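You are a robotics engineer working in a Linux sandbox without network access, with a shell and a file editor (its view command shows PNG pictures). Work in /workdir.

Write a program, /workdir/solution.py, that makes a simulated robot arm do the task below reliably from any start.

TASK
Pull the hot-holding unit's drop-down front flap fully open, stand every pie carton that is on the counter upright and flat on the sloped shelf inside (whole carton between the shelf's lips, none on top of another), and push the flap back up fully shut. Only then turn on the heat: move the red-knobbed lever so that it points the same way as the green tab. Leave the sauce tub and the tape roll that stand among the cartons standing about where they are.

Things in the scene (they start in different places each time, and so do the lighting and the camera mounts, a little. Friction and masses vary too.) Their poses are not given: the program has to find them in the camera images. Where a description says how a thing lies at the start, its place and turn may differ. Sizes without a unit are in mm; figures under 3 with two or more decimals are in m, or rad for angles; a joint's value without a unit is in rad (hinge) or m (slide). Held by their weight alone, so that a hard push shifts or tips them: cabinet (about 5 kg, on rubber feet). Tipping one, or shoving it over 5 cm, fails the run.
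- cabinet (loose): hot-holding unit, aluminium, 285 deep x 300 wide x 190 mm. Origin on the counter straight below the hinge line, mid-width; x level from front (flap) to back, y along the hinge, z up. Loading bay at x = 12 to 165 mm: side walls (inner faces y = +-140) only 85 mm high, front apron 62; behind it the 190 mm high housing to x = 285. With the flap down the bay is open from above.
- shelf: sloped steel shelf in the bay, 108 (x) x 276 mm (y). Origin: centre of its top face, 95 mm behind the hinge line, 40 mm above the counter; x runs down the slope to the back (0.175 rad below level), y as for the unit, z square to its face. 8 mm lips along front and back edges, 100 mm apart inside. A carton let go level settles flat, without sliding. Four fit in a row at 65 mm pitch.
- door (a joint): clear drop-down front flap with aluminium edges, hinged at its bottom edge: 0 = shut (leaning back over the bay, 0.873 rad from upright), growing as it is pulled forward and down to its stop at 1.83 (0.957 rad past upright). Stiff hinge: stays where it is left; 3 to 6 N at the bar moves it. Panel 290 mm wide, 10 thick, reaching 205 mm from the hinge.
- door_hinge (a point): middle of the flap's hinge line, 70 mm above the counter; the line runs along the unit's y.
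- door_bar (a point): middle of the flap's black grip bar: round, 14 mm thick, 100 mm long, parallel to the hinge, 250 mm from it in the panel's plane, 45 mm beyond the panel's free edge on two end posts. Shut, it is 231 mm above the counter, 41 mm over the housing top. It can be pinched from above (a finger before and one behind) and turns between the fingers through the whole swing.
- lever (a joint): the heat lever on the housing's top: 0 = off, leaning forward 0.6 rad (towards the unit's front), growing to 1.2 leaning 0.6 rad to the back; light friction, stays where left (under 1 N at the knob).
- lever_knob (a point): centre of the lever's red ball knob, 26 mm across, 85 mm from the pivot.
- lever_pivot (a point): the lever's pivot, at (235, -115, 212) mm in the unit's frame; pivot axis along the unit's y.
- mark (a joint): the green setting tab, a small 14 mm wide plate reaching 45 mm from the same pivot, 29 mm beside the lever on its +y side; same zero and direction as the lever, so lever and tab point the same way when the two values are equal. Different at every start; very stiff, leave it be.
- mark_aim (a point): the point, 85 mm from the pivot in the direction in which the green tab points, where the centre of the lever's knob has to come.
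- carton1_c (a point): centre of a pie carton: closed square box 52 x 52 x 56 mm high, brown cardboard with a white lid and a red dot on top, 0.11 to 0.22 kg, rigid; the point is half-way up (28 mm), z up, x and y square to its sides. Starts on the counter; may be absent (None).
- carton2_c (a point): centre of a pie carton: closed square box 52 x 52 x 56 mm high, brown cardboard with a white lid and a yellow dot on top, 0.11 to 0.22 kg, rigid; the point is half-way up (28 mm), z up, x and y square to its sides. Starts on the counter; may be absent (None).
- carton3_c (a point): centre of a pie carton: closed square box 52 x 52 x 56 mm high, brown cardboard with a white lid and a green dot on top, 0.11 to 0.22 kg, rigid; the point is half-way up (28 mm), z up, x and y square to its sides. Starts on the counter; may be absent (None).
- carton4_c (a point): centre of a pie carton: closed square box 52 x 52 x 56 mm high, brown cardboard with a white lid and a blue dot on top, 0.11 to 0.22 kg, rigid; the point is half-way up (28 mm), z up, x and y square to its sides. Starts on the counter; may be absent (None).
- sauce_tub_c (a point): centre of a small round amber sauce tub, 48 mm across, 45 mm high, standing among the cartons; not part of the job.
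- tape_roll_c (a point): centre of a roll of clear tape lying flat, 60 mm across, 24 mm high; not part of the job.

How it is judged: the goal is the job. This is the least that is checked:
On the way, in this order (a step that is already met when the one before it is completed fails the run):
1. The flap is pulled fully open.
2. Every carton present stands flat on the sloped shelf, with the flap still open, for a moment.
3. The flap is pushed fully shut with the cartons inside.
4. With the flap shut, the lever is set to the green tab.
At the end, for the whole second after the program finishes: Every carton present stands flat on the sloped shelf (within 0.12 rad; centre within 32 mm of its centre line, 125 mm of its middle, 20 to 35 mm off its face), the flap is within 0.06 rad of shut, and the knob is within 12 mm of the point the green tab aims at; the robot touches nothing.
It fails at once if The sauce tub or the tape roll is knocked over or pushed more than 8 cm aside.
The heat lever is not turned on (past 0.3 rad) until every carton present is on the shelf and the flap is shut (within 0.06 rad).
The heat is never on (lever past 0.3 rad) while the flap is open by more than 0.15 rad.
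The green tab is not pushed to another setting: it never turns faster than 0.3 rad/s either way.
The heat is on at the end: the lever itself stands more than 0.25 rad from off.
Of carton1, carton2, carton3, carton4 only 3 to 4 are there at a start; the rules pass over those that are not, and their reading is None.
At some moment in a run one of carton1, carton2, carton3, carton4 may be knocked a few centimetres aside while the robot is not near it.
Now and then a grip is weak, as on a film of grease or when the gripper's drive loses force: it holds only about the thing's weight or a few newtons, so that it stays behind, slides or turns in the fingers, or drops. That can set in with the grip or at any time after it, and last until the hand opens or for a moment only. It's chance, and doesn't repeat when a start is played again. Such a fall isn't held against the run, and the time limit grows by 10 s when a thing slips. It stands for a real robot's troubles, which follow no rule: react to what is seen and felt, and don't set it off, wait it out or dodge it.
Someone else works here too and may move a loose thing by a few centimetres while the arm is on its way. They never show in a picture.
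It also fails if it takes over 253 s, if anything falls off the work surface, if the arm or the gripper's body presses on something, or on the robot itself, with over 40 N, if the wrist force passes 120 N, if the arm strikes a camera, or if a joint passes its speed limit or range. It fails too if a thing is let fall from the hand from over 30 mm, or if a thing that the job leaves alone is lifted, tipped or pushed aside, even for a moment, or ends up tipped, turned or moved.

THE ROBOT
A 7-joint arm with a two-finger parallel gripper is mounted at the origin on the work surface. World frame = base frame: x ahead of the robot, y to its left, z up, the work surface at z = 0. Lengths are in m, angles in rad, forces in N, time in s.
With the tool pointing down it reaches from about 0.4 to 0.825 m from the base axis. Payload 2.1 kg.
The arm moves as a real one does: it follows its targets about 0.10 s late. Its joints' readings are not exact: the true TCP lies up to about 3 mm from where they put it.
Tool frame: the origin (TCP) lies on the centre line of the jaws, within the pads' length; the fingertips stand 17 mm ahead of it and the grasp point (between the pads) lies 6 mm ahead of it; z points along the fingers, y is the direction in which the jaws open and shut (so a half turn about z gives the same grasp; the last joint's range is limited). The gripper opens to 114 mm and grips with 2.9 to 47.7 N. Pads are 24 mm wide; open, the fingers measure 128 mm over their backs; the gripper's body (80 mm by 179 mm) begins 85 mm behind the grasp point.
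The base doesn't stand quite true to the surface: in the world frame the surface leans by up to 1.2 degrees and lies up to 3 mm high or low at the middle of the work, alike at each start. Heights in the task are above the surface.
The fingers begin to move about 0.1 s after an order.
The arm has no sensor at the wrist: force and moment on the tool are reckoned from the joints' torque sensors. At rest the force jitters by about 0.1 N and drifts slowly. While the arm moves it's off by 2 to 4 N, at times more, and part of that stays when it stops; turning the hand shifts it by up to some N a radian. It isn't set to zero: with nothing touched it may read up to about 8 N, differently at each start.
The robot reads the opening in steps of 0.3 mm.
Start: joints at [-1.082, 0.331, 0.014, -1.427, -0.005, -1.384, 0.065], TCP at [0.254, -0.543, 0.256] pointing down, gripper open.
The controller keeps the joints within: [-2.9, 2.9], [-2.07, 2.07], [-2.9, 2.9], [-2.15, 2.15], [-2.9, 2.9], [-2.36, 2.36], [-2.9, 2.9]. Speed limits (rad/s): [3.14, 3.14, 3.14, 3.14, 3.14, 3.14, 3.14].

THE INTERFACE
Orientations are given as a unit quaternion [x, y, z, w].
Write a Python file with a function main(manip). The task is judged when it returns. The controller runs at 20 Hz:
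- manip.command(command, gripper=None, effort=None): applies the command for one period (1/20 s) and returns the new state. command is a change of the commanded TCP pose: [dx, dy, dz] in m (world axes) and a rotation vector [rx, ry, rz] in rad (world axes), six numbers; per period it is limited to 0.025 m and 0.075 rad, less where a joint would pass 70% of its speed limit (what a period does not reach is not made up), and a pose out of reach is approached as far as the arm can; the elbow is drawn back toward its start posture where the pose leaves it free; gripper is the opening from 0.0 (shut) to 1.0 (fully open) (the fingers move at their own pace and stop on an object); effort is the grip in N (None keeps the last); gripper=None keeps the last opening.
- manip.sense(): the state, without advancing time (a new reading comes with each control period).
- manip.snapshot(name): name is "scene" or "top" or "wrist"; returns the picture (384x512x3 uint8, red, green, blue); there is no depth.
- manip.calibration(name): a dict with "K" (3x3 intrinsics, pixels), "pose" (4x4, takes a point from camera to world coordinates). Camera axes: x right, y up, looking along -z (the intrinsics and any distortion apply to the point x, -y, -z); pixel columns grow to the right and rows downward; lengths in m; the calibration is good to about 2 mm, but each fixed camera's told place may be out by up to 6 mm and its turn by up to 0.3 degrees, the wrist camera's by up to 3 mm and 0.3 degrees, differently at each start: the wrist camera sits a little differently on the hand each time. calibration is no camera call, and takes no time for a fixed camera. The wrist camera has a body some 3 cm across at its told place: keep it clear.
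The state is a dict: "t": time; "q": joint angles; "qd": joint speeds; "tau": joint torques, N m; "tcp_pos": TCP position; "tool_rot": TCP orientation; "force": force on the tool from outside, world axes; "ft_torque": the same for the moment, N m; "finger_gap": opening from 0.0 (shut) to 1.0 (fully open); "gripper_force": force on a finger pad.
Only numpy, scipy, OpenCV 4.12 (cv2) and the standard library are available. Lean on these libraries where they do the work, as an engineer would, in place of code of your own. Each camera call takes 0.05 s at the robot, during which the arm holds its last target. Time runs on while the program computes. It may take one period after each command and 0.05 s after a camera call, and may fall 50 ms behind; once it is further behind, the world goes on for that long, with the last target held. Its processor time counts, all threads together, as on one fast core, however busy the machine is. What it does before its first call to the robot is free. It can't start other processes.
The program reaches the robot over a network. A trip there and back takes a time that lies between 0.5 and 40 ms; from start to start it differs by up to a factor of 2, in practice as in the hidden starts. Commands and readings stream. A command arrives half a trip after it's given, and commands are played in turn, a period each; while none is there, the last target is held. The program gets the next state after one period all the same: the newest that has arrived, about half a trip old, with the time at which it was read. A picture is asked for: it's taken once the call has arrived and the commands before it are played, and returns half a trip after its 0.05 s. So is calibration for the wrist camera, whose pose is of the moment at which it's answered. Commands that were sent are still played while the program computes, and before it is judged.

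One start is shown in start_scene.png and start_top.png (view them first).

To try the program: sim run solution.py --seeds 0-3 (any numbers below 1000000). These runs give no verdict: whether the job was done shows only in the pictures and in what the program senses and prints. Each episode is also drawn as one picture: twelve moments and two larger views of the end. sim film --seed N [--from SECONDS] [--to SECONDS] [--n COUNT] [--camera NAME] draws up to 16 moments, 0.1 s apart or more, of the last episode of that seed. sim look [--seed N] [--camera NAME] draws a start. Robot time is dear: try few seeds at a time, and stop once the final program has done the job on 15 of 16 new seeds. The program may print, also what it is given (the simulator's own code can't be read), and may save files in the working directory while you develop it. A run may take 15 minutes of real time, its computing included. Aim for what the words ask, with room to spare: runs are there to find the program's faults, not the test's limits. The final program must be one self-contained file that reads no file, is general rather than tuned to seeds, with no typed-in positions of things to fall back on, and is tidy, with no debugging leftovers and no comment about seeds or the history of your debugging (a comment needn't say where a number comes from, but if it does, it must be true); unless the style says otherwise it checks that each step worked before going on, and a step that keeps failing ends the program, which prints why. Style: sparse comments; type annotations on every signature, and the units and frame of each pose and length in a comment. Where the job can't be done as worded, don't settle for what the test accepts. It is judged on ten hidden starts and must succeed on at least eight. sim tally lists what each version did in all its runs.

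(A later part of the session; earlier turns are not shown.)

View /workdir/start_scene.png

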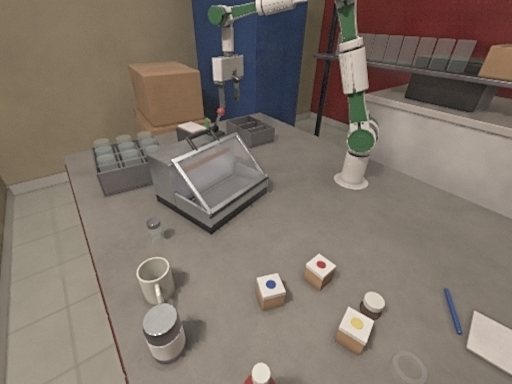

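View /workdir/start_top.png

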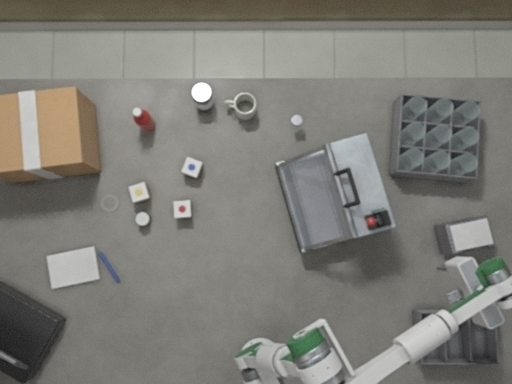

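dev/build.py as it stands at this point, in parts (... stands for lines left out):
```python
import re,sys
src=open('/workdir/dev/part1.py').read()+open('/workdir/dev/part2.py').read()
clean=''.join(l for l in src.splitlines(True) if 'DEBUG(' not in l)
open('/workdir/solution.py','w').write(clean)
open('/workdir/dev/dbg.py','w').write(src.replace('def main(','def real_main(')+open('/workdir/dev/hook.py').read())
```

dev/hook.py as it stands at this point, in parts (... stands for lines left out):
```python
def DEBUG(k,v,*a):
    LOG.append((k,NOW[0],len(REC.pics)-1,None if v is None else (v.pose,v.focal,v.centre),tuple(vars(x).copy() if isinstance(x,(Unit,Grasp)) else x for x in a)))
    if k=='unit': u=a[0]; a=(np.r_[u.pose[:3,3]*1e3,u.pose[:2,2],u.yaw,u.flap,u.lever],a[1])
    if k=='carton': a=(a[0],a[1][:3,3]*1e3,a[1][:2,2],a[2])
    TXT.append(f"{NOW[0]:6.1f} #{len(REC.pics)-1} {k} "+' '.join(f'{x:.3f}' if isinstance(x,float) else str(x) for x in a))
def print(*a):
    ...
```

```bash
cd /workdir/dev; grep ' tab ' logs/c0d237.txt; python3 - <<'E'
from rp import *
ims=[]
for t,i in [('7f46b0',48),('7f46b0',50),('c0d237',-2),('c0d237',-1)]:
    R=Run(t);i%=len(R.pics);v=R.view(i);im=R.pics[i][1].copy();m=im.copy()
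    for s in v.spots('green',(.2,),30): m[s[:,1],s[:,0]]=(255,0,255)
    ims.append(np.vstack([im[130:330,190:400],m[130:330,190:400]]))
save('a.png',np.hstack(ims),2)
E
```

View /workdir/dev/a.png

```text
 104.3 #32 tab 0.972 0.977 887
 104.3 >>> lever at 0.019 rad, tab at 0.972 rad, flap at -0.006 rad
 113.1 #33 tab 0.964 0.984 898
 113.1 >>> lever at 0.979 rad, tab at 0.964 rad, flap at -0.008 rad
```

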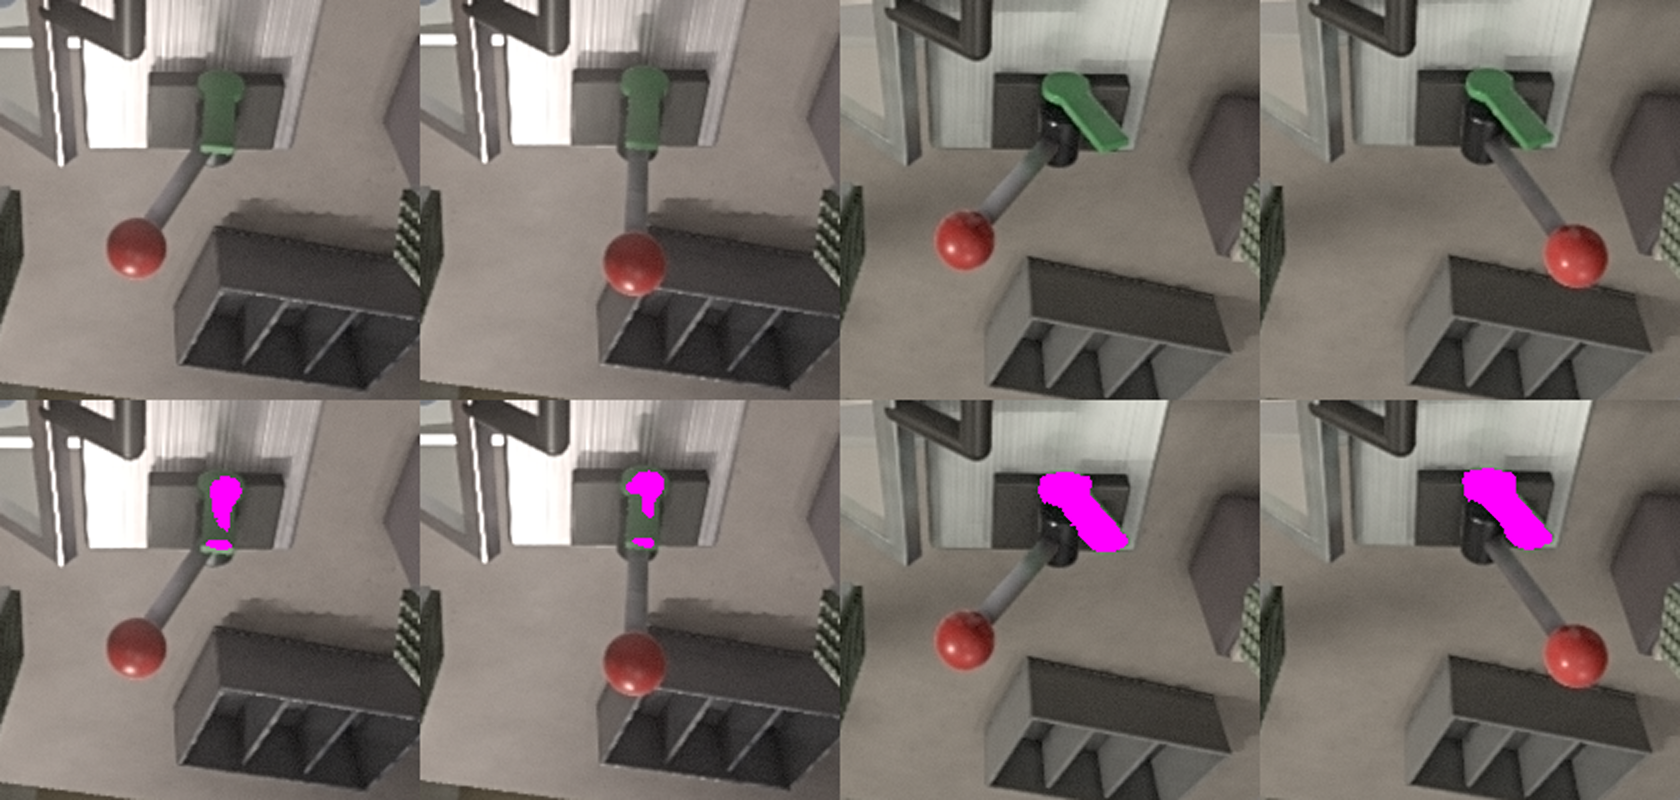

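```bash
cd /workdir/dev; cp part1.py part1_v1.py; cp part2.py part2_v1.py; python3 - <<'E'
s=open('part1.py').read()
s=s.replace("from scipy.spatial.transform","from scipy.spatial.distance import cdist\nfrom scipy.spatial.transform")
a=s.index('BROWN = np.array');b=s.index('FIXED, FLAP')
s=s[:a]+'''BROWN = np.array([0.55, 0.0, -1.0])
DOTS = {"red": RED, "yellow": -BLUE, "green": GREEN, "blue": BLUE}
HUES = {"red": (-27, 17), "yellow": (30, 80), "green": (85, 175), "blue": (185, 265), "brown": (12, 42)}  # degrees
'''+s[b:]
s=s.replace('''        _, hue, tolerance = DOTS[name]
        near = (np.abs((self.hue - hue + 180) % 360 - 180) < tolerance) & (self.value > 0.12) & (self.hidden == 0)
''','''        low, high = HUES[name]
        near = ((self.hue - low) % 360 < high - low) & (self.value > 0.1) & (self.hidden == 0)
''')
s=s.replace('''    def shows(self''','''    def without(self, shapes: Iterable[Array]) -> "View":
        """The same view with the convex hull of each set of points (m, world) masked."""
        masked = copy(self)
        for points in shapes:
            masked.hidden = masked.hidden | self.outline(points)
        return masked

    def shows(self''')
s=s.replace('''class View:''','''def grid(*spans: Sequence[float], step: float) -> Array:
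    """Points at most `step` apart that fill a box, given as (low, high) along each axis."""
    axes = [np.linspace(low, high, int(np.ceil(abs(high - low) / step - 1e-9)) + 1) for low, high in spans]
    return np.stack(np.meshgrid(*axes), axis=-1).reshape(-1, len(spans))


def turned(angle: float, axis: Array) -> Array:
    """A pure turn as a pose."""
    return make_pose(np.zeros(3), Rotation.from_rotvec(angle * axis))


def shifted(pose: Array, shift: Array) -> Array:
    moved = pose.copy()
    moved[:3, 3] += shift
    return moved


class View:''')
s=s.replace('''    grid = np.arange(-span, span + 1e-6, step)
    shifts = np.array(list(product(grid, grid, [0.0]))) @ unit.pose[:3, :3].T
''','''    shifts = grid((-span, span), (-span, span), (0, 0), step=step) @ unit.pose[:3, :3].T
''')
s=s.replace('''            pose[:3, 3] += shifts[scores.argmax()]
            best = (scores.max(), replace(unit, pose=pose))''','''            best = (scores.max(), replace(unit, pose=shifted(pose, shifts[scores.argmax()])))''')
s=s.replace("if score < 0.2:","if score < 0.45:")
a=s.index('def tab_setting')
s=s[:a]+'''def tab_setting(view: View, unit: Unit) -> Optional[float]:
    """The lever value at which the green tab stands."""
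    hub = np.array([PIVOT[0], TAB_Y, PIVOT[2]])
    shifts = grid((-0.0015, 0.0015), (0, 0), (-0.001, 0.001), step=0.0005) @ unit.pose[:3, :3].T
    values, scores = np.arange(0.0, LEVER_RANGE + 0.05, 0.01), []
    for value in values:
        out, side = swung(value - LEVER_LEAN), swung(value - LEVER_LEAN + np.pi / 2)
        rim = Edges.circle(hub, Y, 0.011, GREEN)
        flanks = [Edges.line(hub + 0.007 * s + 0.012 * out, hub + 0.007 * s + TAB_REACH * out, -s, GREEN, count=14)
                  for s in (side, -side)]
        edges = Edges.join([rim.select(rim.inward @ out > -0.5), *flanks])
        scores.append(match(view, edges, unit.pose, 2.5, shifts).max())
    peak = np.maximum(np.array(scores) - 0.93 * max(scores), 0.0)
    DEBUG('tab', view, peak @ values / peak.sum(), max(scores), np.median(scores))
    return float(peak @ values / peak.sum()) if max(scores) > max(0.06, 1.4 * np.median(scores)) else None


def carton_corners(pose: Array, margin: float = 0.0) -> Array:
    return transform(pose, box_corners(-HALF - margin, HALF + margin))


def carton_edges(view: View, pose: Array, name: str) -> Edges:
    """Outline, lid seam and dot of a carton at `pose` (world)."""
    eye = transform(np.linalg.inv(pose), view.eye)
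    sliver = 3 * (eye @ eye) / view.focal / (2 * HALF[2])  # an eye nearer a face's plane sees under 3 pixels of it
    faces = [(axis * sign, sign * axis @ eye - axis @ HALF > sliver) for axis in (X, Y, Z) for sign in (1, -1)]
    pieces = []
    for (first, first_shown), (second, second_shown) in combinations(faces, 2):
        if first @ second != 0 or first_shown == second_shown:
            continue
        corner, along = first + second, np.cross(first, second)
        if corner[2] > 0:
            pieces.append(Edges.line((corner - along) * LID_HALF, (corner + along) * LID_HALF, -corner, count=10))
        else:
            ends = [np.minimum((corner + s * along) * HALF, LID_HALF - LID_DEPTH * Z) for s in (-1, 1)]
            pieces.append(Edges.line(*ends, -corner, BROWN, count=6))
    for normal, shown in faces[:4]:
        if shown:
            middle, along = (normal + Z) * LID_HALF - LID_DEPTH * Z, np.cross(normal, Z) * LID_HALF
            pieces.append(Edges.line(middle - along, middle + along, -Z, BROWN, count=7))
    if normalised(eye - DOT_HEIGHT * Z)[2] > 0.3:
        pieces.append(Edges.circle(DOT_HEIGHT * Z, Z, DOT_RADIUS, DOTS[name]))
    return Edges.join(pieces)


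def fit_carton(view: View, name: str, trials: Sequence[Array], slack: float, finalists: int) -> Optional[Array]:
    """Refine the likeliest trial poses (world), each good to about `slack` m; None if no fit is convincing."""
    shifts = grid(*[(-slack, slack)] * 3, step=0.003)
    ranked = []
    for trial in trials:
        scores = match(view, carton_edges(view, trial, name), trial, 2.5, shifts)
        ranked.append((scores.max(), shifted(trial, shifts[scores.argmax()])))
    best, best_score = None, 0.0
    for _, start in sorted(ranked, key=lambda entry: -entry[0])[:finalists]:
        change, share = align(view, lambda c: carton_edges(view, nudged(start, c), name), start,
                              np.array([0.01, 0.01, 0.01, 0.06, 0.06, 0.1]), (5, 3, 2))
        pose = nudged(start, change)
        score = match(view, carton_edges(view, pose, name), pose, 1.5)[0]
        DEBUG('carton', view, name, pose, share, score)
        if share > 0.78 and score * share > best_score:
            best, best_score = pose, score * share
    return best


def find_dots(view: View, name: str) -> list[tuple[Array, float]]:
    """Round spots of a colour with no colour round them: centre (pixels) and, by their size, depth (m)."""
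    dots = []
    turn = np.linspace(0, 2 * np.pi, 24, endpoint=False)
    for spot in view.spots(name, (0.12, 0.25, 0.4), 10):
        strength = view.saturation[spot[:, 1], spot[:, 0]]
        spot = spot[strength > 0.5 * np.percentile(strength, 80)]
        centre = spot.mean(axis=0)
        if len(spot) < 10 or any(np.linalg.norm(centre - other) < 3 for other, _ in dots):
            continue
        variances, axes = np.linalg.eigh(np.cov(spot.T))
        radii = 2 * np.sqrt(np.abs(variances))
        ring = (centre + 1.75 * (np.c_[np.cos(turn), np.sin(turn)] * radii) @ axes.T)[None]
        plain = sample(view.saturation, ring) < max(0.2, 0.6 * np.median(strength))
        if radii[0] > 0.5 * radii[1] and len(spot) > 0.85 * np.pi * radii.prod() and plain.mean() > 0.7:
            dots.append((centre, view.focal * DOT_RADIUS / radii[1]))
    return dots


def standing(dot: Array, support: Array) -> list[Array]:
    """Poses (world) at every turn of a carton that stands square to `support` with its dot at `dot` (m, world)."""
    upright = shifted(support, dot - transform(support, DOT_HEIGHT * Z))
    return [upright @ turned(yaw, Z) for yaw in np.arange(-np.pi / 4, np.pi / 4, 0.06)]


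def over_unit(unit: Unit, point: Array) -> bool:
    """Whether a point (m, world) lies over the unit's body, hinge included."""
    x, y, _ = unit.from_world(point)
    return -0.04 < x < 0.3 and abs(y) < 0.16


def spot_cartons(view: View, unit: Unit) -> dict[str, Array]:
    """Rough poses (world) of the cartons that stand on the counter, from the top picture."""
    lid = Edges.join(Edges.line((side + Z - np.cross(side, Z)) * LID_HALF, (side + Z + np.cross(side, Z)) * LID_HALF,
                                -side, -DARK) for side in (X, Y, -X, -Y))
    cartons = {}
    for name in DOTS:
        best = 0.55
        for centre, depth in find_dots(view, name):
            dot = view.on_plane(centre, unit.to_world((HALF[2] + DOT_HEIGHT) * Z))
            if over_unit(unit, dot) or not 0.65 < depth / np.linalg.norm(dot - view.eye) < 1.6:
                continue
            for pose in standing(dot, unit.pose):
                score = match(view, lid, pose, 1.2)[0]
                if score > best:
                    cartons[name], best = pose, score
        DEBUG('spot', view, name, best)
    return cartons


def find_standing(view: View, name: str, unit: Unit) -> Optional[Array]:
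    """Pose (world) of a more or less upright carton on the counter or in the bay, from a wrist picture."""
    for centre, depth in find_dots(view, name):
        dot = view.eye + depth * view.rays(centre)
        if not -0.02 < unit.from_world(dot)[2] < 0.17:
            continue
        support = unit.shelf if over_unit(unit, dot) else unit.pose
        resting = view.on_plane(centre, transform(support, (HALF[2] + DOT_HEIGHT) * Z), support[:3, 2])
        for guess in (resting, dot):
            pose = fit_carton(view, name, standing(guess, support), 0.0, 1)
            if pose is not None:
                return pose
    return None


def find_fallen(view: View, name: str, unit: Unit) -> Optional[Array]:
    """Pose (world) of a carton lying any way up, from its brown faces; other cartons must be masked in the view."""
    view = view.without([unit.to_world(box_corners((0.160, -0.125, 0.135), (0.166, 0.125, 0.168)))])
    normals = np.array([X, -X, Y, -Y, -Z])
    middles = normals * HALF - LID_DEPTH / 2 * np.outer([1, 1, 1, 1, 0], Z)
    areas = 2 * HALF[0] * np.array([2 * HALF[2] - LID_DEPTH] * 4 + [2 * HALF[0]])
    rests = [turned(yaw, Z) @ turned(tip, Y) for tip, span in ((0.0, 0.5), (np.pi / 2, 2.0), (np.pi, 0.5))
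             for yaw in np.arange(0, span * np.pi, np.pi / 20)]
    trials = []
    for spot in view.spots("brown", (0.25, 0.38), 300):
        ray = view.rays(spot.mean(axis=0))
        x, y, _ = unit.from_world(view.on_plane(spot.mean(axis=0), unit.to_world(0.1 * Z)))
        propped = -0.2 < x < 0.2 and abs(y) < 0.17
        for slope, rest in product((0.0, SHELF_SLOPE, 0.4, 0.6, -0.25, -0.5) if propped else (0.0,), rests):
            pose = unit.pose @ turned(slope, Y) @ rest
            shown = areas * np.maximum(-normals @ pose[:3, :3].T @ ray, 0.0)
            depth = view.focal * np.sqrt(shown.sum() / len(spot))
            pose[:3, 3] = view.eye + depth * ray - pose[:3, :3] @ (shown @ middles) / (shown.sum() + 1e-9)
            height = unit.from_world(pose[:3, 3])[2]
            if abs(height - HALF[0]) < 0.15 * depth and not propped:
                trials.append(shifted(pose, ray * (HALF[0] - height) / ray[2]))
            elif 0.0 < height < 0.2 and propped:
                trials.append(pose)
    return fit_carton(view, name, trials, 0.003, 8)


def open_flap_points(unit: Unit) -> Array:
    """Points (m, world) that cover the top of the open flap and its handle."""
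    frame = unit.pose @ shifted(turned(FLAP_LEAN - FLAP_OPEN, Y), HINGE)
    return transform(frame, np.r_[grid((0.006, 0.006), (-0.148, 0.148), (0.0, 0.207), step=0.008),
                                  grid((0.007, 0.007), (-0.057, 0.057), (0.207, 0.258), step=0.008)])


def unit_tops(unit: Unit) -> Array:
    """Points (m, world) that cover the open unit seen from above."""
    fixed = [grid((0.165, 0.285), (-0.15, 0.15), (0.19, 0.19), step=0.008),
             grid((0.17, 0.25), (-0.13, -0.08), (0.30, 0.30), step=0.008),
             grid((0.0, 0.022), (-0.15, 0.15), (0.07, 0.07), step=0.006)]
    fixed += [grid((0.012, 0.165), (y, y), (0.085, 0.085), step=0.004) for y in (-0.15, -WALL_Y, WALL_Y, 0.15)]
    shelf = transform(unit.shelf, grid((-0.054, 0.054), (-0.138, 0.138), (0.005, 0.005), step=0.008))
    return np.concatenate([unit.to_world(np.concatenate(fixed)), shelf, open_flap_points(unit)])


def carton_skin(pose: Array) -> Array:
    """Points (m, in the frame of `pose`) on a carton's faces."""
    points = grid(*zip(-HALF, HALF), step=0.007)
    return transform(pose, points[np.isclose(np.abs(points), HALF).any(axis=1)])


def low_clutter(view: View, unit: Unit, place: Array) -> Array:
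    """Points (m, world) on the white lids that stand within reach of the hand round `place` (m, world)."""
    view = view.without([open_flap_points(unit), unit.to_world(box_corners((-0.01, -0.16, 0.0), (0.29, 0.16, 0.19)))])
    near = view.outline(place + box_corners((-0.13, -0.13, 0.0), (0.13, 0.13, 0.0))) & (1 - view.hidden)
    if not near.any():
        return np.empty((0, 3))
    white = near & (view.value > 1.2 * np.median(view.value[near > 0])) & (view.saturation < 0.25)
    pixels = np.argwhere(cv2.morphologyEx(white, cv2.MORPH_OPEN, np.ones((3, 3), np.uint8)))[:, ::-1]
    points = view.on_plane(pixels, unit.to_world(0.047 * Z), unit.pose[:3, 2])
    return np.unique(np.round(points / 0.002), axis=0) * 0.002


def tall_clutter(view: View, unit: Unit, cartons: Iterable[Array]) -> Array:
    """Points (m, world) over things wider than the sauce tub, all taken to reach up to the gripper's body."""
    counter = np.maximum(cv2.medianBlur((view.value * 255).astype(np.uint8), 81) / 255, np.median(view.value))
    known = [unit.to_world(box_corners((-0.02, -0.17, 0.0), (0.3, 0.17, 0.19)))]
    known += [carton_corners(carton, 0.007) for carton in cartons]
    things = ((view.value > 1.2 * counter) | (view.saturation > 0.2)) & (1 - view.without(known).hidden)
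    things = cv2.morphologyEx(things, cv2.MORPH_OPEN, np.ones((2, 2), np.uint8))
    things = cv2.morphologyEx(things, cv2.MORPH_CLOSE, np.ones((5, 5), np.uint8))
    shapes = [view.on_plane(spot, unit.to_world(0.12 * Z)) for spot in blobs(things, 100)]
    wide = [shape[::3] for shape in shapes if cv2.minEnclosingCircle(shape[:, :2].astype(np.float32))[1] > 0.034]
    return np.concatenate([np.empty((0, 3))] + wide) + 0.08 * Z
'''
s=s.replace("BODY_HALF, BODY_START, BODY_END = np.array([0.040, 0.090]), -0.079, -0.190\n","BODY_BOX = ((-0.040, 0.040), (-0.090, 0.090), (-0.190, -0.079))\n")
s=s.replace('''# m: fingertips below a carton's lid, carton above its seat, TCP above the knob's centre, jaws before a pinch.
GRIP_DEPTH, HOVER, KNOB_GRIP, PINCH_GAP = 0.027, 0.075, 0.008, 0.048
CARTON_EFFORT, STOP_FORCE = 35.0, 13.0
''','''# Leans of the hand that fit in the bay, and the steepest that clears the counter.
BAY_LEANS, MOST_LEAN = (-0.1, 0.6), 0.9
# m: TCP short of a carton's centre and of the knob's, carton above its seat, jaws before a pinch.
CARTON_GRIP, KNOB_GRIP, HOVER, PINCH_GAP = 0.018, 0.008, 0.085, 0.048
CARTON_EFFORT, MOST_EFFORT, STOP_FORCE = 30.0, 47.0, 12.0
''')
s=s.replace("LEVER_VIEWPOINT = (0.115, 0.0, TRAVEL)","LEVER_VIEWPOINT = (0.095, 0.0, TRAVEL)")
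open('part1.py','w').write(s)
E
cat > part2.py <<'E'


def hand_rotation(yaw: float, lean: float, roll: float) -> Rotation:
    """Tool to world. Yaw is the heading of the camera's side, lean tips the hand that way, roll slants the jaws."""
    return Rotation.from_euler("ZXYX"[:3], [yaw, roll, lean]) * Rotation.from_rotvec(np.pi * X)


def hand_pose(target: Array) -> Array:
    """Tool to world at a target: (x, y, z) of the TCP in m, world frame, then yaw, lean and roll."""
    return make_pose(target[:3], hand_rotation(*target[3:]))


def raised(target: Array, height: float) -> Array:
    return target + np.r_[height * Z, np.zeros(3)]


def wrapped(angle: float, place: Array) -> float:
    """The yaw within half a turn of the arm's heading at `place` (m, world)."""
    heading = np.arctan2(place[1], place[0])
    return (angle - heading + np.pi) % (2 * np.pi) - np.pi + heading


def wrist_allows(target: Array) -> bool:
    return abs(target[3] - np.arctan2(target[1], target[0])) < WRIST_TURN


def upright_lean(held: Array) -> float:
    """The lean of the hand at which a carton (pose in the tool frame) stands upright."""
    return float(np.arctan2(-held[0, 2], -held[2, 2]))


def resting_lean(held: Array) -> float:
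    """The feasible lean that has a face of the carton (pose in the tool frame) down and its lid most nearly up."""
    side = held[:, np.argmin(np.abs(held[1, :3]))] if abs(held[1, 2]) > 0.7 else held[:, 2]
    leans = np.arctan2(-side[0], -side[2]) + np.pi / 2 * np.array([0, 1, -1, 2, -2])
    return float(leans[np.argmax(np.abs(leans) < MOST_LEAN)])


def fits_bay(held: Array) -> bool:
    """Whether a carton so held (pose in the tool frame) can be stood on the shelf without a new grip."""
    return abs(held[1, 2]) < 0.3 and BAY_LEANS[0] - 0.1 < upright_lean(held) < BAY_LEANS[1] + 0.1


def jaw_width(held: Array) -> float:
    """Width (m) across the jaws of a carton (pose in the tool frame) once they have squared it."""
    return 2 * HALF[np.argmax(np.abs(held[1, :3]))]


def finger_points(gap: float) -> Array:
    """Points (m, tool frame) on the fingers at an opening (m)."""
    finger = grid((-PAD_HALF_WIDTH, PAD_HALF_WIDTH), (gap / 2, gap / 2 + FINGER_THICKNESS), (-0.04, FINGERTIP), step=0.008)
    return np.r_[finger, finger * [1, -1, 1]]


def body_points() -> Array:
    """Points (m, tool frame) on the gripper's body and on the camera."""
    body = grid(*BODY_BOX, step=0.02)
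    return np.r_[body[np.isclose(body[:, :, None], BODY_BOX).any(axis=(1, 2))], grid(*CAMERA_BOX, step=0.02)]


def clearance(points: Array, tops: Array, most: float) -> float:
    """Least distance (m, up to `most`) from points to the upright columns that end at `tops`; both in the world."""
    low, high = points.min(axis=0) - most, points.max(axis=0) + most
    tops = tops[(tops > low).all(axis=1) & (tops[:, :2] < high[:2]).all(axis=1)]
    if not len(tops):
        return most
    above = np.maximum(points[:, 2:] - tops[:, 2], 0.0)
    return min(most, float(np.sqrt((cdist(points[:, :2], tops[:, :2], "sqeuclidean") + above ** 2).min())))


@dataclass
class Grasp:
    target: Array  # as in hand_pose
    gap: float  # opening on the way down, m
    merit: float


def grasp_target(carton: Array, jaws: Array, lean: float) -> Array:
    """Target that grips a carton (pose in the world) with the jaws along one of its axes (world direction)."""
    roll = -np.arcsin(jaws[2])
    angles = [wrapped(np.arctan2(jaws[0], -jaws[1]), carton[:3, 3]), lean, roll if abs(roll) > 0.1 else 0.0]
    return np.r_[carton[:3, 3] - (CARTON_GRIP + 0.005 * abs(lean)) * hand_rotation(*angles).apply(Z), angles]


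def plan_grasp(carton: Array, tops: Array, liked_yaw: float) -> Grasp:
    """The grasp of a carton (pose in the world) with room among `tops` (m, world) that soonest gets it upright."""
    grasps, body = [], body_points()
    tops = tops[np.linalg.norm(tops[:, :2] - carton[:2, 3], axis=1) < 0.25]
    leans = (0.0, 0.25, 0.45) if carton[2, 2] > 0.995 else np.linspace(-0.8, 0.8, 9)
    for jaws, lean in product(np.r_[carton[:3, :3].T, -carton[:3, :3].T], leans):
        target = grasp_target(carton, jaws, lean)
        if abs(jaws[2]) > 0.6 or not wrist_allows(target):
            continue
        tool = hand_pose(target)
        held = np.linalg.inv(tool) @ carton
        margins = [(min(spare / 2, clearance(transform(tool, finger_points(jaw_width(held) + spare)), tops, 0.013)), spare)
                   for spare in (0.008, 0.013, 0.019, 0.026)]
        margin, spare = max(margins, key=lambda entry: entry[0])
        room = min(margin / 0.010, clearance(transform(tool, body), tops, 0.03) / 0.028, 1.0)
        lid_up = hand_rotation(0.0, resting_lean(held), 0.0).apply(held[:3, 2])[2]
        regrips = 0.0 if fits_bay(held) else 2.0 - lid_up
        merit = room - 10 * (room < 0.25) - regrips - 0.7 * abs(lean) * (regrips == 0) - 0.04 * abs(target[3] - liked_yaw)
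        grasps.append(Grasp(target, jaw_width(held) + spare, merit))
    return max(grasps, key=lambda grasp: grasp.merit)


def seated(unit: Unit, carton: Array) -> bool:
    """Whether a carton (pose in the world) stands flat on the shelf, wholly between its lips."""
    pose = np.linalg.inv(unit.shelf) @ carton
    half_depth = HALF[0] * (abs(pose[0, 0]) + abs(pose[0, 1]))
    return (pose[2, 2] > np.cos(0.1) and abs(pose[0, 3]) + half_depth < LIP_HALF_GAP + 0.002
            and abs(pose[1, 3]) < 0.12 and abs(pose[2, 3] - HALF[2]) < 0.012)


def free_slot(cartons: Iterable[Array], to_come: int) -> tuple[float, float]:
    """Among cartons in the bay (poses in the unit frame): the y (m) for the next one and the gap (m) beside it.

    The free room is shared out evenly between all that are still to come.
    """
    spans = sorted((ys.min(), ys.max()) for ys in (carton_corners(pose)[:, 1] for pose in cartons))
    bounds = np.r_[-WALL_Y, np.ravel(spans), WALL_Y].reshape(-1, 2)
    lengths, counts = bounds[:, 1] - bounds[:, 0], np.zeros(len(bounds))

    def gaps(extra: int) -> Array:
        return (lengths - (counts + extra) * 2 * HALF[1]) / (counts + extra + 1)

    for _ in range(to_come):
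        counts[np.argmax(gaps(1))] += 1
    stretch = np.flatnonzero(counts)[0]
    return bounds[stretch, 0] + gaps(0)[stretch] + HALF[1], gaps(0)[counts > 0].min()


def same_place(before: Array, after: Array, distance: float) -> bool:
    """Whether two poses of a carton agree to within `distance` m and a slight turn."""
    slant = np.abs(before[:3, :3].T @ after[:3, :3]).max(axis=0).min()
    return np.linalg.norm(after[:3, 3] - before[:3, 3]) < distance and slant > np.cos(0.15)


class Robot:
    """The arm, driven by targets as in hand_pose."""

    def __init__(self, manip: Any) -> None:
        self.manip = manip
        camera = manip.calibration("wrist")
        self.state = manip.sense()
        self.intrinsics = camera["K"]
        self.mount = np.linalg.inv(self.tool) @ camera["pose"]  # camera to tool
        self.target = np.r_[self.tool[:3, 3], np.arctan2(self.tool[1, 0], self.tool[0, 0]), 0.0, 0.0]

    @property
    def tool(self) -> Array:
        """Tool to world, as read."""
        return make_pose(self.state["tcp_pos"], Rotation.from_quat(self.state["tool_rot"]))

    @property
    def gap(self) -> float:
        """Opening in m."""
        return self.state["finger_gap"] * FULL_GAP

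    @property
    def force(self) -> Array:
        """Force on the tool in world axes, with an unknown offset."""
        return np.array(self.state["force"])

    def step(self, target: Array) -> None:
        turn = hand_rotation(*target[3:]) * hand_rotation(*self.target[3:]).inv()
        self.state = self.manip.command(np.r_[target[:3] - self.target[:3], turn.as_rotvec()])
        self.target = np.array(target)

    def settle(self) -> None:
        calm = 0
        for _ in range(30):
            before = self.state["tcp_pos"]
            self.step(self.target)
            calm = calm + 1 if np.linalg.norm(self.state["tcp_pos"] - before) < 2e-4 else 0
            if calm == 3:
                return

    def trim(self) -> None:
        """At rest in free space, make up what the arm has fallen short of its target."""
        shift = self.target[:3] - self.state["tcp_pos"]
        turn = (hand_rotation(*self.target[3:]) * Rotation.from_quat(self.state["tool_rot"]).inv()).as_rotvec()
        if np.linalg.norm(shift) > 0.002 or np.linalg.norm(turn) > 0.008:
            DEBUG('trim', None, shift*1e3, turn)
            steps = int(max(np.linalg.norm(shift) / 0.004, np.linalg.norm(turn) / 0.02)) + 1
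            for _ in range(steps):
                self.state = self.manip.command(np.r_[shift, turn] / steps)
            self.step(self.target)
            self.settle()

    def move(self, *targets: Array, speed: float = 0.3, stop: Optional[Callable[[], bool]] = None) -> bool:
        """Pass through the targets at up to `speed` m/s and come to rest; False if `stop` ended it early."""
        path = [self.target]
        for target in targets:
            change = target - path[-1]
            seconds = max(np.linalg.norm(change[:3]) / speed, np.linalg.norm(change[3:]) / TURN_SPEED)
            path += list(np.linspace(path[-1], target, int(seconds / PERIOD) + 2)[1:])
        window = np.hanning(13 if speed > 0.1 else 6)[1:-1]
        padded = np.pad(np.array(path), ((len(window) - 1,) * 2, (0, 0)), mode="edge")
        for point in np.array([np.convolve(column, window / window.sum(), "valid") for column in padded.T]).T[1:]:
            self.step(point)
            if stop is not None and stop():
                return False
        self.settle()
        return stop is None or not stop()

    def at_height(self, z: float) -> Array:
        """The present target with the TCP at `z` (m, world)."""
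        return raised(self.target, z - self.target[2])

    def travel(self, target: Array, clear: float, stop: Optional[Callable[[], bool]] = None) -> bool:
        """Go up to a TCP height of at least `clear` (m, world), across, and straight down to a target."""
        above = raised(target, max(clear - target[2], 0.0))
        arrived = self.move(self.at_height(max(above[2], self.target[2])), above, target, stop=stop)
        if arrived:
            self.trim()
        return arrived

    def lower(self, z: float, speed: float, limit: float) -> bool:
        """Go straight down to `z` (m, world); False, with the push taken off again, if over `limit` N resisted."""
        rest = self.force[2]
        if self.move(self.at_height(z), speed=speed, stop=lambda: self.force[2] - rest > limit):
            return True
        self.step(self.at_height(self.state["tcp_pos"][2]))
        self.settle()
        return False

    def set_gap(self, gap: float, effort: Optional[float] = None, wait: bool = True) -> None:
        """Order an opening (m) and wait until the fingers stand still."""
        self.state = self.manip.command(np.zeros(6), gap / FULL_GAP, effort)
        gaps = []
        while wait and len(gaps) < 50 and (len(gaps) < 7 or np.ptp(gaps[-3:]) > 4e-4):
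            self.step(self.target)
            gaps.append(self.gap)

    def look(self, mask_fingers: bool = True) -> View:
        picture = self.manip.snapshot("wrist")
        self.state = self.manip.sense()
        view = View(picture, self.intrinsics, self.tool @ self.mount)
        view.hidden[CARRIAGE_ROW:] = 1
        finger = box_corners((-0.014, self.gap / 2, FINGERTIP + 0.002), (0.014, self.gap / 2 + 0.012, -0.08))
        return view.without(transform(self.tool, finger * [1, side, 1]) for side in (-1, 1) if mask_fingers)

    def look_from_top(self) -> View:
        camera = self.manip.calibration("top")
        return View(self.manip.snapshot("top"), camera["K"], camera["pose"])


class Mishap(Exception):
    """One try at a step went wrong; the hand holds nothing and is free to go up."""


class Job:
    def __init__(self, manip: Any) -> None:
        self.robot = Robot(manip)
        self.top = self.robot.look_from_top()
        self.unit = find_unit(self.top)
        self.tilt_doubt = 0.012  # rad, of the unit's pose
        self.cartons = spot_cartons(self.top, self.unit)  # poses as last seen, world
        self.shelved: set[str] = set()
        self.lost: set[str] = set()
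        self.vacated: list[Array] = []  # places (m, world) on the counter from which a standing carton was taken
        self.tall = tall_clutter(self.top, self.unit, self.cartons.values())

    def run(self) -> None:
        if not self.cartons:
            raise Failure("no carton is to be seen on the counter")
        self.swing_flap(FLAP_OPEN)
        self.load_cartons()
        self.swing_flap(0.0)
        self.set_lever()

    def target(self, point: Any, turn: float, lean: float = 0.0) -> Array:
        """Target with the TCP at `point` (m, unit frame) and the hand turned by `turn` from the unit's x."""
        place = self.unit.to_world(point)
        return np.r_[place, wrapped(self.unit.yaw + turn, place), lean, 0.0]

    def height(self, above_counter: float) -> float:
        """World z (m) of a height (m) above the counter at the unit."""
        return self.unit.pose[2, 3] + above_counter

    def refit_unit(self, view: View, overview: bool) -> bool:
        """Update the unit; only an overview shows its tilt and its joints. False if it cannot be made out."""
        unit = track_unit(view, self.unit, overview, self.tilt_doubt if overview else 1e-4)
        if unit is None:
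            return False
        carried = unit.pose @ np.linalg.inv(self.unit.pose)
        for name in self.in_unit():
            self.cartons[name] = carried @ self.cartons[name]
        self.unit, self.tilt_doubt = unit, 0.004
        return True

    def survey(self, viewpoint: Callable[[], Array], clear: float, overview: bool) -> View:
        """Measure the unit with an open hand, and again if it is unclear or was not where it was expected."""
        self.robot.set_gap(FULL_GAP, wait=False)
        for tries in range(TRIES):
            planned = viewpoint()
            self.robot.travel(raised(planned, 0.02 * tries), self.height(clear))
            view = self.robot.look()
            if self.refit_unit(view.without(self.outlines(self.in_unit() if self.unit.flap > 1 else [])), overview):
                if np.linalg.norm((viewpoint() - planned)[:3]) < 0.035:
                    return view
        raise Failure("the unit is not to be made out in the wrist picture")

    def pinch(self, point: Array, width: float, effort: float) -> Array:
        """Grip the bar or the knob (`width` in m) with the TCP at `point` (m, unit frame); returns the force before."""
        robot = self.robot
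        robot.set_gap(PINCH_GAP, wait=False)
        robot.travel(self.target(point + 0.04 * Z, JAWS_FORE_AND_AFT), robot.target[2])
        if not robot.lower(self.unit.to_world(point)[2], 0.05, 8.0):
            raise Mishap("a finger met something on the way down")
        rest = robot.force
        robot.set_gap(0.0, effort)
        if abs(robot.gap - width) > 0.005:
            raise Mishap(f"the jaws closed to {robot.gap * 1000:.0f} mm instead of {width * 1000:.0f}")
        return rest

    def swing_flap(self, goal: float) -> None:
        def viewpoint() -> Array:
            return self.target((min(0.17, 0.16 + bar_at(self.unit.flap)[0]), -0.02, HIGH), JAWS_FORE_AND_AFT)

        for tries in range(TRIES + 1):
            self.survey(viewpoint, HIGH, overview=True)
            print(f"flap at {self.unit.flap:.3f} rad")
            if abs(self.unit.flap - goal) < 0.028:
                return
            if tries < TRIES:
                try:
                    self.drag_bar(goal, self.pinch(bar_at(self.unit.flap), 2 * BAR_RADIUS, 25.0))
                except Mishap as mishap:
                    print(mishap)
                self.robot.set_gap(PINCH_GAP)
        raise Failure(f"the flap stays at {self.unit.flap:.2f} rad instead of {goal:.2f}")

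    def drag_bar(self, goal: float, rest_force: Array) -> None:
        """Carry the pinched bar round the hinge until the flap meets its stop, giving way to forces across the arc."""
        robot, unit = self.robot, self.unit
        angle, direction = unit.flap, np.sign(goal - unit.flap)
        rate, give, drags = 0.0, np.zeros(2), []  # rad/s; m, outwards and along the hinge; N against the swing
        while direction * (angle - goal) < 0.12:
            x, _, z = unit.from_world(robot.state["tcp_pos"]) - HINGE
            unit.flap = FLAP_LEAN - np.arctan2(x, z)
            remaining = direction * (goal - unit.flap)
            force = unit.pose[:3, :3].T @ (robot.force - rest_force)
            outward = swung(FLAP_LEAN - unit.flap)
            across = np.array([force @ outward, force[1]])
            drags.append(direction * force @ np.cross(Y, outward))
            DEBUG('drag', None, angle, unit.flap, drags[-1], across, give*1e3, robot.gap*1e3, robot.state['gripper_force'])
            if abs(robot.gap - 2 * BAR_RADIUS) > 0.007:
                raise Mishap("the bar slipped from the fingers")
            if np.mean(drags[-3:]) > (STOP_FORCE if remaining < 0.02 else 1.6 * STOP_FORCE):
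                break
            give = np.clip(give + 3e-5 * (across - np.clip(across, -2.5, 2.5)), -0.015, 0.015)
            rate = min(rate + 0.04, np.clip(2.0 * (remaining - 0.04), 0.08, 0.45))
            angle += direction * rate * PERIOD
            point = bar_at(angle) + give[0] * swung(FLAP_LEAN - angle) + give[1] * Y
            robot.step(np.r_[unit.to_world(point), robot.target[3:]])
        robot.move(np.r_[(robot.target[:3] + 2 * robot.state["tcp_pos"]) / 3, robot.target[3:]], speed=0.05)

    def set_lever(self) -> None:
        for tries in range(TRIES + 1):
            view = self.survey(lambda: self.target(LEVER_VIEWPOINT, JAWS_FORE_AND_AFT, 0.45), LEVER_VIEWPOINT[2], True)
            if self.unit.flap > 0.045:
                raise Failure(f"the flap has come open by {self.unit.flap:.2f} rad")
            start, goal = self.unit.lever, tab_setting(view, self.unit)
            if goal is None:
                print("the green tab is not to be made out")
                continue
            print(f"lever at {start:.3f} rad, tab at {goal:.3f} rad")
            if abs(start - goal) < 0.045:
                return
            if tries < TRIES:
                try:
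                    self.pinch(knob_at(start) + KNOB_GRIP * Z, 2 * KNOB_RADIUS, 8.0)
                    arc = [knob_at(value) + KNOB_GRIP * Z for value in np.linspace(start, goal, 8)]
                    self.robot.move(*(self.target(point, JAWS_FORE_AND_AFT) for point in arc), speed=0.04)
                except Mishap as mishap:
                    print(mishap)
                self.robot.set_gap(PINCH_GAP)
        raise Failure("the lever could not be set to the tab")

    def load_cartons(self) -> None:
        tries = dict.fromkeys(DOTS, 0)
        while choice := self.choose_carton(tries):
            name, yaw = choice
            tries[name] += 1
            if tries[name] > 2 * TRIES:
                raise Failure(f"the {name} carton could not be stood on the shelf")
            try:
                held = self.pick(name, yaw)
                if fits_bay(held):
                    self.shelve(name, held)
                else:
                    self.stand_on_counter(name, held)
            except Mishap as mishap:
                print(mishap)
            if name in self.lost or name in self.in_unit():
                self.inspect_bay()

    def in_unit(self) -> list[str]:
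        return [name for name, pose in self.cartons.items() if name not in self.lost and over_unit(self.unit, pose[:3, 3])]

    def others(self, name: str) -> list[str]:
        return [other for other in self.cartons if other != name and other not in self.lost]

    def outlines(self, names: Iterable[str]) -> list[Array]:
        return [carton_corners(self.cartons[name], 0.003) for name in names]

    def obstacles(self, view: View, name: str, place: Array) -> Array:
        """Points (m, world) on top of everything round `place` (m, world) but the named carton."""
        skins = [carton_skin(self.cartons[other]) for other in self.others(name)]
        low = low_clutter(view.without(self.outlines([name])), self.unit, place)
        return np.concatenate([unit_tops(self.unit), self.tall, low, *skins])

    def plan(self, view: View, name: str) -> Grasp:
        pose = self.cartons[name]
        return plan_grasp(pose, self.obstacles(view, name, pose[:3, 3]), self.target(SHELF_CENTRE, JAWS_SIDEWAYS)[3])

    def choose_carton(self, tries: dict[str, int]) -> Optional[tuple[str, float]]:
        """The carton to take next and the yaw to approach it at: strays first, then the one with the most room."""
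        self.top = self.robot.look_from_top()
        spotted = spot_cartons(self.top, self.unit)
        self.cartons.update({name: pose for name, pose in spotted.items() if name not in self.shelved})
        self.lost -= spotted.keys()
        waiting = [name for name in self.cartons if name not in self.shelved]
        strays = [name for name in waiting if name in self.lost or name in self.in_unit() or self.cartons[name][2, 2] < 0.9]
        if strays:
            return min(strays, key=tries.get), self.target(SHELF_CENTRE, JAWS_SIDEWAYS)[3]
        grasps = {name: self.plan(self.top, name) for name in waiting}
        name = max(grasps, key=lambda name: grasps[name].merit - 0.1 * tries[name], default=None)
        return None if name is None else (name, grasps[name].target[3])

    def update_cartons(self, view: View, names: Iterable[str], sought: Iterable[str] = ()) -> set[str]:
        """Update those of the cartons that stand in a wrist picture, and the sought ones however they lie."""
        found = set()
        for name in [*names, *sought]:
            pose = None if name in found else find_standing(view, name, self.unit)
            if pose is None and name in sought and name not in found:
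                pose = find_fallen(view.without(self.outlines(self.others(name))), name, self.unit)
            if pose is not None:
                self.cartons[name] = pose
                self.lost.discard(name)
                found.add(name)
        return found

    def inspect_bay(self) -> None:
        """Find out which cartons stand properly on the shelf and leave room for the rest."""
        view = self.survey(lambda: self.target(BAY_VIEWPOINT, JAWS_SIDEWAYS), TRAVEL, overview=False)
        expected = self.lost | set(self.in_unit())
        self.lost = expected - self.update_cartons(view, self.cartons)
        self.update_cartons(view, [], sorted(self.lost))
        self.shelved = {name for name in self.in_unit() if seated(self.unit, self.cartons[name])}
        for name in self.in_unit(): p=np.linalg.inv(self.unit.shelf)@self.cartons[name]; DEBUG('shelf', None, name, p[:3,3]*1e3, p[:3,2], p[1,0])
        to_come = len(self.cartons) - len(self.shelved)
        if to_come and self.slot(self.shelved, to_come)[1] < FINGER_THICKNESS + 0.002:
            self.shelved.remove(max(self.shelved, key=lambda name: self.slot(self.shelved - {name}, to_come + 1)[1]))
        print(f"on the shelf: {', '.join(sorted(self.shelved)) or 'nothing'}")

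    def slot(self, names: Iterable[str], to_come: int) -> tuple[float, float]:
        return free_slot([np.linalg.inv(self.unit.pose) @ self.cartons[name] for name in names], to_come)

    def sight(self, name: str, yaw: float) -> View:
        """Measure a carton and its neighbours from above, looking further round if it is not where it was."""
        robot = self.robot
        robot.set_gap(FULL_GAP, wait=False)
        places = [(self.cartons[name][:3, 3], TRAVEL), (self.cartons[name][:3, 3], HIGH)]
        places += [(self.unit.to_world(x * X), HIGH) for x in (-0.1, -0.35)]
        for place, height in places:
            robot.travel(np.r_[place[:2], self.height(height), wrapped(yaw, place), 0.0, 0.0], self.height(TRAVEL))
            view = robot.look()
            if name in self.update_cartons(view, DOTS.keys() - self.shelved, [name]):
                if height == TRAVEL and np.linalg.norm(self.cartons[name][:2, 3] - place[:2]) < 0.06:
                    return view
                raise Mishap(f"the {name} carton has turned up in another place")
        self.lost.add(name)
        raise Mishap(f"the {name} carton is not to be seen")

    def confirm(self, name: str) -> Array:
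        """Measure a carton just below the fingers; it must be where the grasp was planned. Returns its pose (world)."""
        planned = self.cartons[name]
        pose = fit_carton(self.robot.look(), name, [planned], 0.006, 1)
        if pose is None or not same_place(planned, pose, 0.012):
            raise Mishap(f"the {name} carton was moved during the approach")
        self.cartons[name] = pose
        return pose

    def pick(self, name: str, yaw: float) -> Array:
        """Grip a carton and lift it a little; returns its pose in the tool frame."""
        robot = self.robot
        grasp = self.plan(self.sight(name, yaw), name)
        DEBUG('grasp', None, name, grasp)
        robot.set_gap(grasp.gap, wait=False)
        rise = carton_corners(self.cartons[name])[:, 2].max() + 0.038 - grasp.target[2]
        robot.travel(raised(grasp.target, rise), self.height(TRAVEL + 0.04 * abs(grasp.target[4])))

        pose = self.confirm(name)
        axes = np.r_[pose[:3, :3].T, -pose[:3, :3].T]
        grip = grasp_target(pose, axes[np.argmax(axes @ robot.tool[:3, 1])], grasp.target[4])
        robot.move(raised(grip, rise), speed=0.05)
        if not robot.lower(grip[2], 0.05, 8.0):
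            raise Mishap("a finger met something on the way down")
        held = np.linalg.inv(robot.tool) @ self.confirm(name)
        held[1, 3] = 0.0

        robot.set_gap(0.0, CARTON_EFFORT)
        if self.holds(held) and not self.grip_is_weak():
            robot.move(raised(grip, 0.018), speed=0.08)
            seen = self.measure_held(name, held)
            if seen is not None and same_place(held, seen, 0.008) and self.holds(held) and not self.grip_is_weak():
                # The jaws centre the carton, so a sideways offset is the error of the camera's mount.
                robot.mount[1, 3] -= seen[1, 3]
                seen[1, 3] = 0.0
                if pose[2, 2] > 0.99 and not over_unit(self.unit, pose[:3, 3]):
                    self.vacated.append(pose[:3, 3])
                return seen
            robot.lower(grip[2], 0.03, 5.0)
        robot.set_gap(grasp.gap)
        raise Mishap(f"the {name} carton did not come up firmly in the hand")

    def holds(self, held: Array) -> bool:
        return abs(self.robot.gap - jaw_width(held)) < 0.006

    def grip_is_weak(self) -> bool:
        return self.robot.state["gripper_force"] < 0.7 * CARTON_EFFORT

    def measure_held(self, name: str, held: Array, view: Optional[View] = None) -> Optional[Array]:
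        """Pose (tool frame) of the carton in the hand, last known as `held`; it may have slid or turned."""
        view, tool = view or self.robot.look(mask_fingers=False), self.robot.tool
        pose = fit_carton(view, name, [tool @ held], 0.003, 1)
        if pose is None:
            trials = [shifted(tool @ turned(pitch, Y) @ held, -slide * Z)
                      for pitch in np.linspace(-0.6, 0.6, 9) for slide in np.arange(0.0, 0.03, 0.005)]
            pose = fit_carton(view, name, trials, 0.003, 3)
        DEBUG('held', None, pose is not None and ((np.linalg.inv(tool) @ pose)[:3,3]*1e3, (np.linalg.inv(tool) @ pose)[:3,2]), self.robot.gap, self.robot.state['gripper_force'])
        return None if pose is None else np.linalg.inv(tool) @ pose

    def check_held(self, name: str, held: Array) -> None:
        if not self.holds(held):
            self.cartons[name] = self.robot.tool @ held
            self.lost.add(name)
            self.robot.settle()
            raise Mishap(f"the {name} carton fell from the hand")

    def carry(self, name: str, held: Array, target: Array, clear: float) -> None:
        """Travel with a carton (pose in the tool frame), gripping harder if the pads report a loss of force."""
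        robot = self.robot
        tightened = False

        def dropped() -> bool:
            nonlocal tightened
            if self.grip_is_weak() and not tightened:
                robot.effort, tightened = MOST_EFFORT, True
            return not self.holds(held)

        robot.travel(target, clear, dropped)
        self.check_held(name, held)

    def put_down(self, name: str, held: Array, seat: Array) -> bool:
        """Lower the carton (pose in the tool frame) to touch down at the target `seat` and let go; False if blocked."""
        robot, above = self.robot, self.robot.target
        free = robot.lower(seat[2] + 0.007, 0.06, 8.0)
        self.check_held(name, held)
        if free:
            touched = not robot.lower(seat[2] - 0.007, 0.014, 4.0)
            DEBUG('seat', None, touched, (robot.state['tcp_pos']-seat[:3])*1e3)
            self.cartons[name] = robot.tool @ held
            robot.set_gap(jaw_width(held) + 0.005)
        else:
            print(f"the {name} carton's way down is blocked")
        robot.move(raised(above, -0.025 * free), speed=0.09)
        return free

    def shelf_seat(self, name: str, held: Array) -> Array:
        """Target at which the carton (pose in the tool frame) is level and just touches the shelf in a free slot."""
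        inside = [other for other in self.in_unit() if other != name]
        y, gap = self.slot(inside, len(self.cartons) - len(inside))
        DEBUG('slot', None, y, gap)
        z = SHELF_CENTRE[2] + (SHELF_CENTRE[0] - SEAT_X + HALF[0]) * np.tan(SHELF_SLOPE) + HALF[2]
        seat = self.target((SEAT_X, y, z), JAWS_SIDEWAYS, np.clip(upright_lean(held), *BAY_LEANS))
        seat[:3] -= hand_rotation(*seat[3:]).apply(held[:3, 3])
        return seat

    def shelve(self, name: str, held: Array) -> None:
        robot = self.robot
        self.carry(name, held, raised(self.shelf_seat(name, held), HOVER), self.height(TRAVEL))
        for _ in range(TRIES + 1):
            seen = self.measure_held(name, held, robot.look(mask_fingers=False))
            held = held if seen is None else seen
            self.check_held(name, held)
            view = robot.look().without([carton_corners(robot.tool @ held, 0.003)])
            neighbours = [other for other in self.in_unit() if other != name]
            if not self.refit_unit(view.without(self.outlines(neighbours)), overview=False):
                self.carry(name, held, self.target(BAY_VIEWPOINT, JAWS_SIDEWAYS, robot.target[4]), self.height(TRAVEL))
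                continue
            self.update_cartons(view, neighbours)
            seat = self.shelf_seat(name, held)
            near = np.linalg.norm(raised(seat, HOVER)[:3] - robot.target[:3]) < 0.01
            robot.move(raised(seat, HOVER), speed=0.1)
            if near and self.put_down(name, held, seat):
                return
        self.stand_on_counter(name, held)

    def stand_on_counter(self, name: str, held: Array) -> None:
        """Set the carton (pose in the tool frame) down where one stood before, its lid as nearly up as can be."""
        hand = np.r_[body_points(), finger_points(jaw_width(held) + 0.005), carton_skin(held)[::5]]
        options = []
        for place in self.vacated:
            tops = self.obstacles(self.top, name, place)
            for yaw in np.arange(-np.pi, np.pi, np.pi / 6):
                seat = np.r_[place, wrapped(yaw, place), resting_lean(held), 0.0]
                seat[:3] -= hand_rotation(*seat[3:]).apply(held[:3, 3])
                if wrist_allows(seat):
                    room = clearance(transform(hand_pose(seat), hand), tops, 0.03)
                    options.append((room - 0.002 * abs(seat[3] - self.robot.target[3]), seat))
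        if not options:
            raise Failure(f"no free place is known for the {name} carton")
        seat = max(options, key=lambda option: option[0])[1]
        DEBUG('down', None, seat, max(o[0] for o in options))
        self.carry(name, held, raised(seat, HOVER), self.height(TRAVEL + 0.04))
        if not self.put_down(name, held, seat):
            raise Failure(f"the {name} carton cannot be set down")


def main(manip: Any) -> None:
    try:
        Job(manip).run()
    except Failure as failure:
        print(f"stopped: {failure}")
    else:
        print("done")
E
python3 - <<'E'
s=open('/workdir/dev/part2.py').read()
s=s.replace('"ZXYX"[:3]','"ZXY"')
s=s.replace('''        self.target = np.r_[self.tool[:3, 3], np.arctan2(self.tool[1, 0], self.tool[0, 0]), 0.0, 0.0]
''','''        self.target = np.r_[self.tool[:3, 3], np.arctan2(self.tool[1, 0], self.tool[0, 0]), 0.0, 0.0]
        self.effort = CARTON_EFFORT
''')
s=s.replace("self.manip.command(np.r_[target[:3] - self.target[:3], turn.as_rotvec()])","self.manip.command(np.r_[target[:3] - self.target[:3], turn.as_rotvec()], None, self.effort)")
s=s.replace("        self.state = self.manip.command(np.zeros(6), gap / FULL_GAP, effort)","        self.effort = effort or self.effort\n        self.state = self.manip.command(np.zeros(6), gap / FULL_GAP, self.effort)")
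s=s.replace('''        robot = self.robot
        tightened = False

        def dropped() -> bool:
            nonlocal tightened
            if self.grip_is_weak() and not tightened:
                robot.effort, tightened = MOST_EFFORT, True
            return not self.holds(held)

        robot.travel(''','''        def dropped() -> bool:
            if self.grip_is_weak():
                self.robot.effort = MOST_EFFORT
            return not self.holds(held)

        self.robot.travel(''')
s=s.replace("def measure_held(self, name: str, held: Array, view: Optional[View] = None)","def measure_held(self, name: str, held: Array)").replace("view, tool = view or self.robot.look(","view, tool = self.robot.look(").replace("self.measure_held(name, held, robot.look(mask_fingers=False))","self.measure_held(name, held)")
open('/workdir/dev/part2.py','w').write(s)
s=open('/workdir/dev/part1.py').read()
s=s.replace("(-0.190, -0.079))\n","(-0.190, -0.079))\nCAMERA_BOX = ((0.06, 0.10), (-0.045, -0.005), (-0.18, -0.14))\n")
open('/workdir/dev/part1.py','w').write(s)
s=open('/workdir/dev/hook.py').read().replace("a[1][:2,2],a[2])","a[1][:3,2],*a[2:])");open('/workdir/dev/hook.py','w').write(s)
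E
cat > t5.py <<'E'
from rp import *
import glob
for t in ('01f863','7f46b0','c0d237','7eaaa6'):
    R=Run(t);sh=[];last=[]
    builtins.DEBUG=lambda k,v,*a: last.append(a[2:]) if k=='carton' else print('  tab',np.round(a,3)) if k=='tab' else None
    t0=time.time()
    for i,(n,im,st) in enumerate(R.pics):
        if n!='wrist' or i<3: continue
        v=R.view(i);T=R.tool(i);names=[e[4][0] for e in R.log if e[0]=='carton' and e[2]==i]
        if any(e[0]=='tab' and e[2]==i for e in R.log): tab_setting(v,R.unit(i))
        if st['gripper_force']>5:
            v2=copy(v);v2.hidden=v.hidden*0;v2.hidden[335:]=1
            nm=[e[4][0] for e in R.log if e[0]=='grasp' and e[2]<=i][-1];last.clear()
            p=fit_carton(v2,nm,[T@shifted(turned(np.pi,X),.018*Z)],.003,1)
            if p is None: print(t,i,'held fail',np.round(last,2))
            else: h=np.linalg.inv(T)@p;sh.append(np.r_[h[:3,3]*1e3,h[:2,2],last[-1]])
            names=[x for x in names if x!=nm];v=v.without([carton_corners(T@shifted(turned(np.pi,X),.018*Z),.003)])
        for nm in set(names):
            last.clear();p=find_standing(v,nm,R.unit(i))
            if p is None: print(t,i,nm,'fail',np.round(last,2).tolist())
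            elif last[-1][0]<.87: print(t,i,nm,'low',np.round(last,2).tolist())
    sh=np.array(sh);print(t,sh.mean(0),sh.std(0),sh.min(0)[-2:],time.time()-t0)
E
OMP_NUM_THREADS=1 python3 t5.py
```

```text
01f863 4 red low [[0.81, 0.68]]
01f863 8 held fail [[0.53 0.33]]
01f863 13 red low [[0.8, 0.65]]
01f863 29 red low [[0.83, 0.64]]
01f863 52 held fail [[0.65 0.39]]
01f863 54 red low [[0.85, 0.64]]
01f863 [ 0.1878 -0.0737 17.5421 -0.0151  0.0083  0.9046  0.5872] [1.5747 0.3872 0.7475 0.0924 0.0116 0.0482 0.0476] [0.8133 0.5084] 3.5197718143463135
7f46b0 15 blue low [[0.86, 0.62]]
7f46b0 24 blue low [[0.81, 0.61]]
7f46b0 27 yellow low [[0.87, 0.54]]
7f46b0 31 blue low [[0.79, 0.6]]
7f46b0 32 blue low [[0.86, 0.67]]
7f46b0 33 blue low [[0.79, 0.58]]
7f46b0 42 blue low [[0.81, 0.6]]
7f46b0 43 green low [[0.85, 0.59]]
7f46b0 43 blue low [[0.81, 0.59]]
7f46b0 44 green low [[0.86, 0.6]]
7f46b0 44 blue low [[0.86, 0.64]]
7f46b0 45 blue low [[0.81, 0.6]]
  tab [0.473 0.33  0.105]
  tab [0.475 0.333 0.108]
  tab [0.483 0.323 0.115]
7f46b0 [-0.4458  0.5909 17.459   0.0237 -0.0135  0.9247  0.5501] [0.3047 0.4176 0.4017 0.0117 0.0134 0.0151 0.049 ] [0.8933 0.4651] 3.386341094970703
c0d237 13 yellow low [[0.84, 0.67]]
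c0d237 22 blue low [[0.84, 0.69]]
  tab [0.987 0.533 0.209]
  tab [0.989 0.53  0.207]
c0d237 [-0.3776  0.0559 17.5159  0.0265  0.0076  0.9311  0.6238] [0.4769 0.6504 0.4946 0.0111 0.018  0.0364 0.0287] [0.8667 0.5615] 2.0599963665008545
7eaaa6 [-0.0656  0.0908 16.2376  0.02   -0.018   0.9444  0.5989] [0.7937 1.7374 1.4576 0.0078 0.0108 0.0223 0.0272] [0.9067 0.565 ] 1.3608946800231934
```

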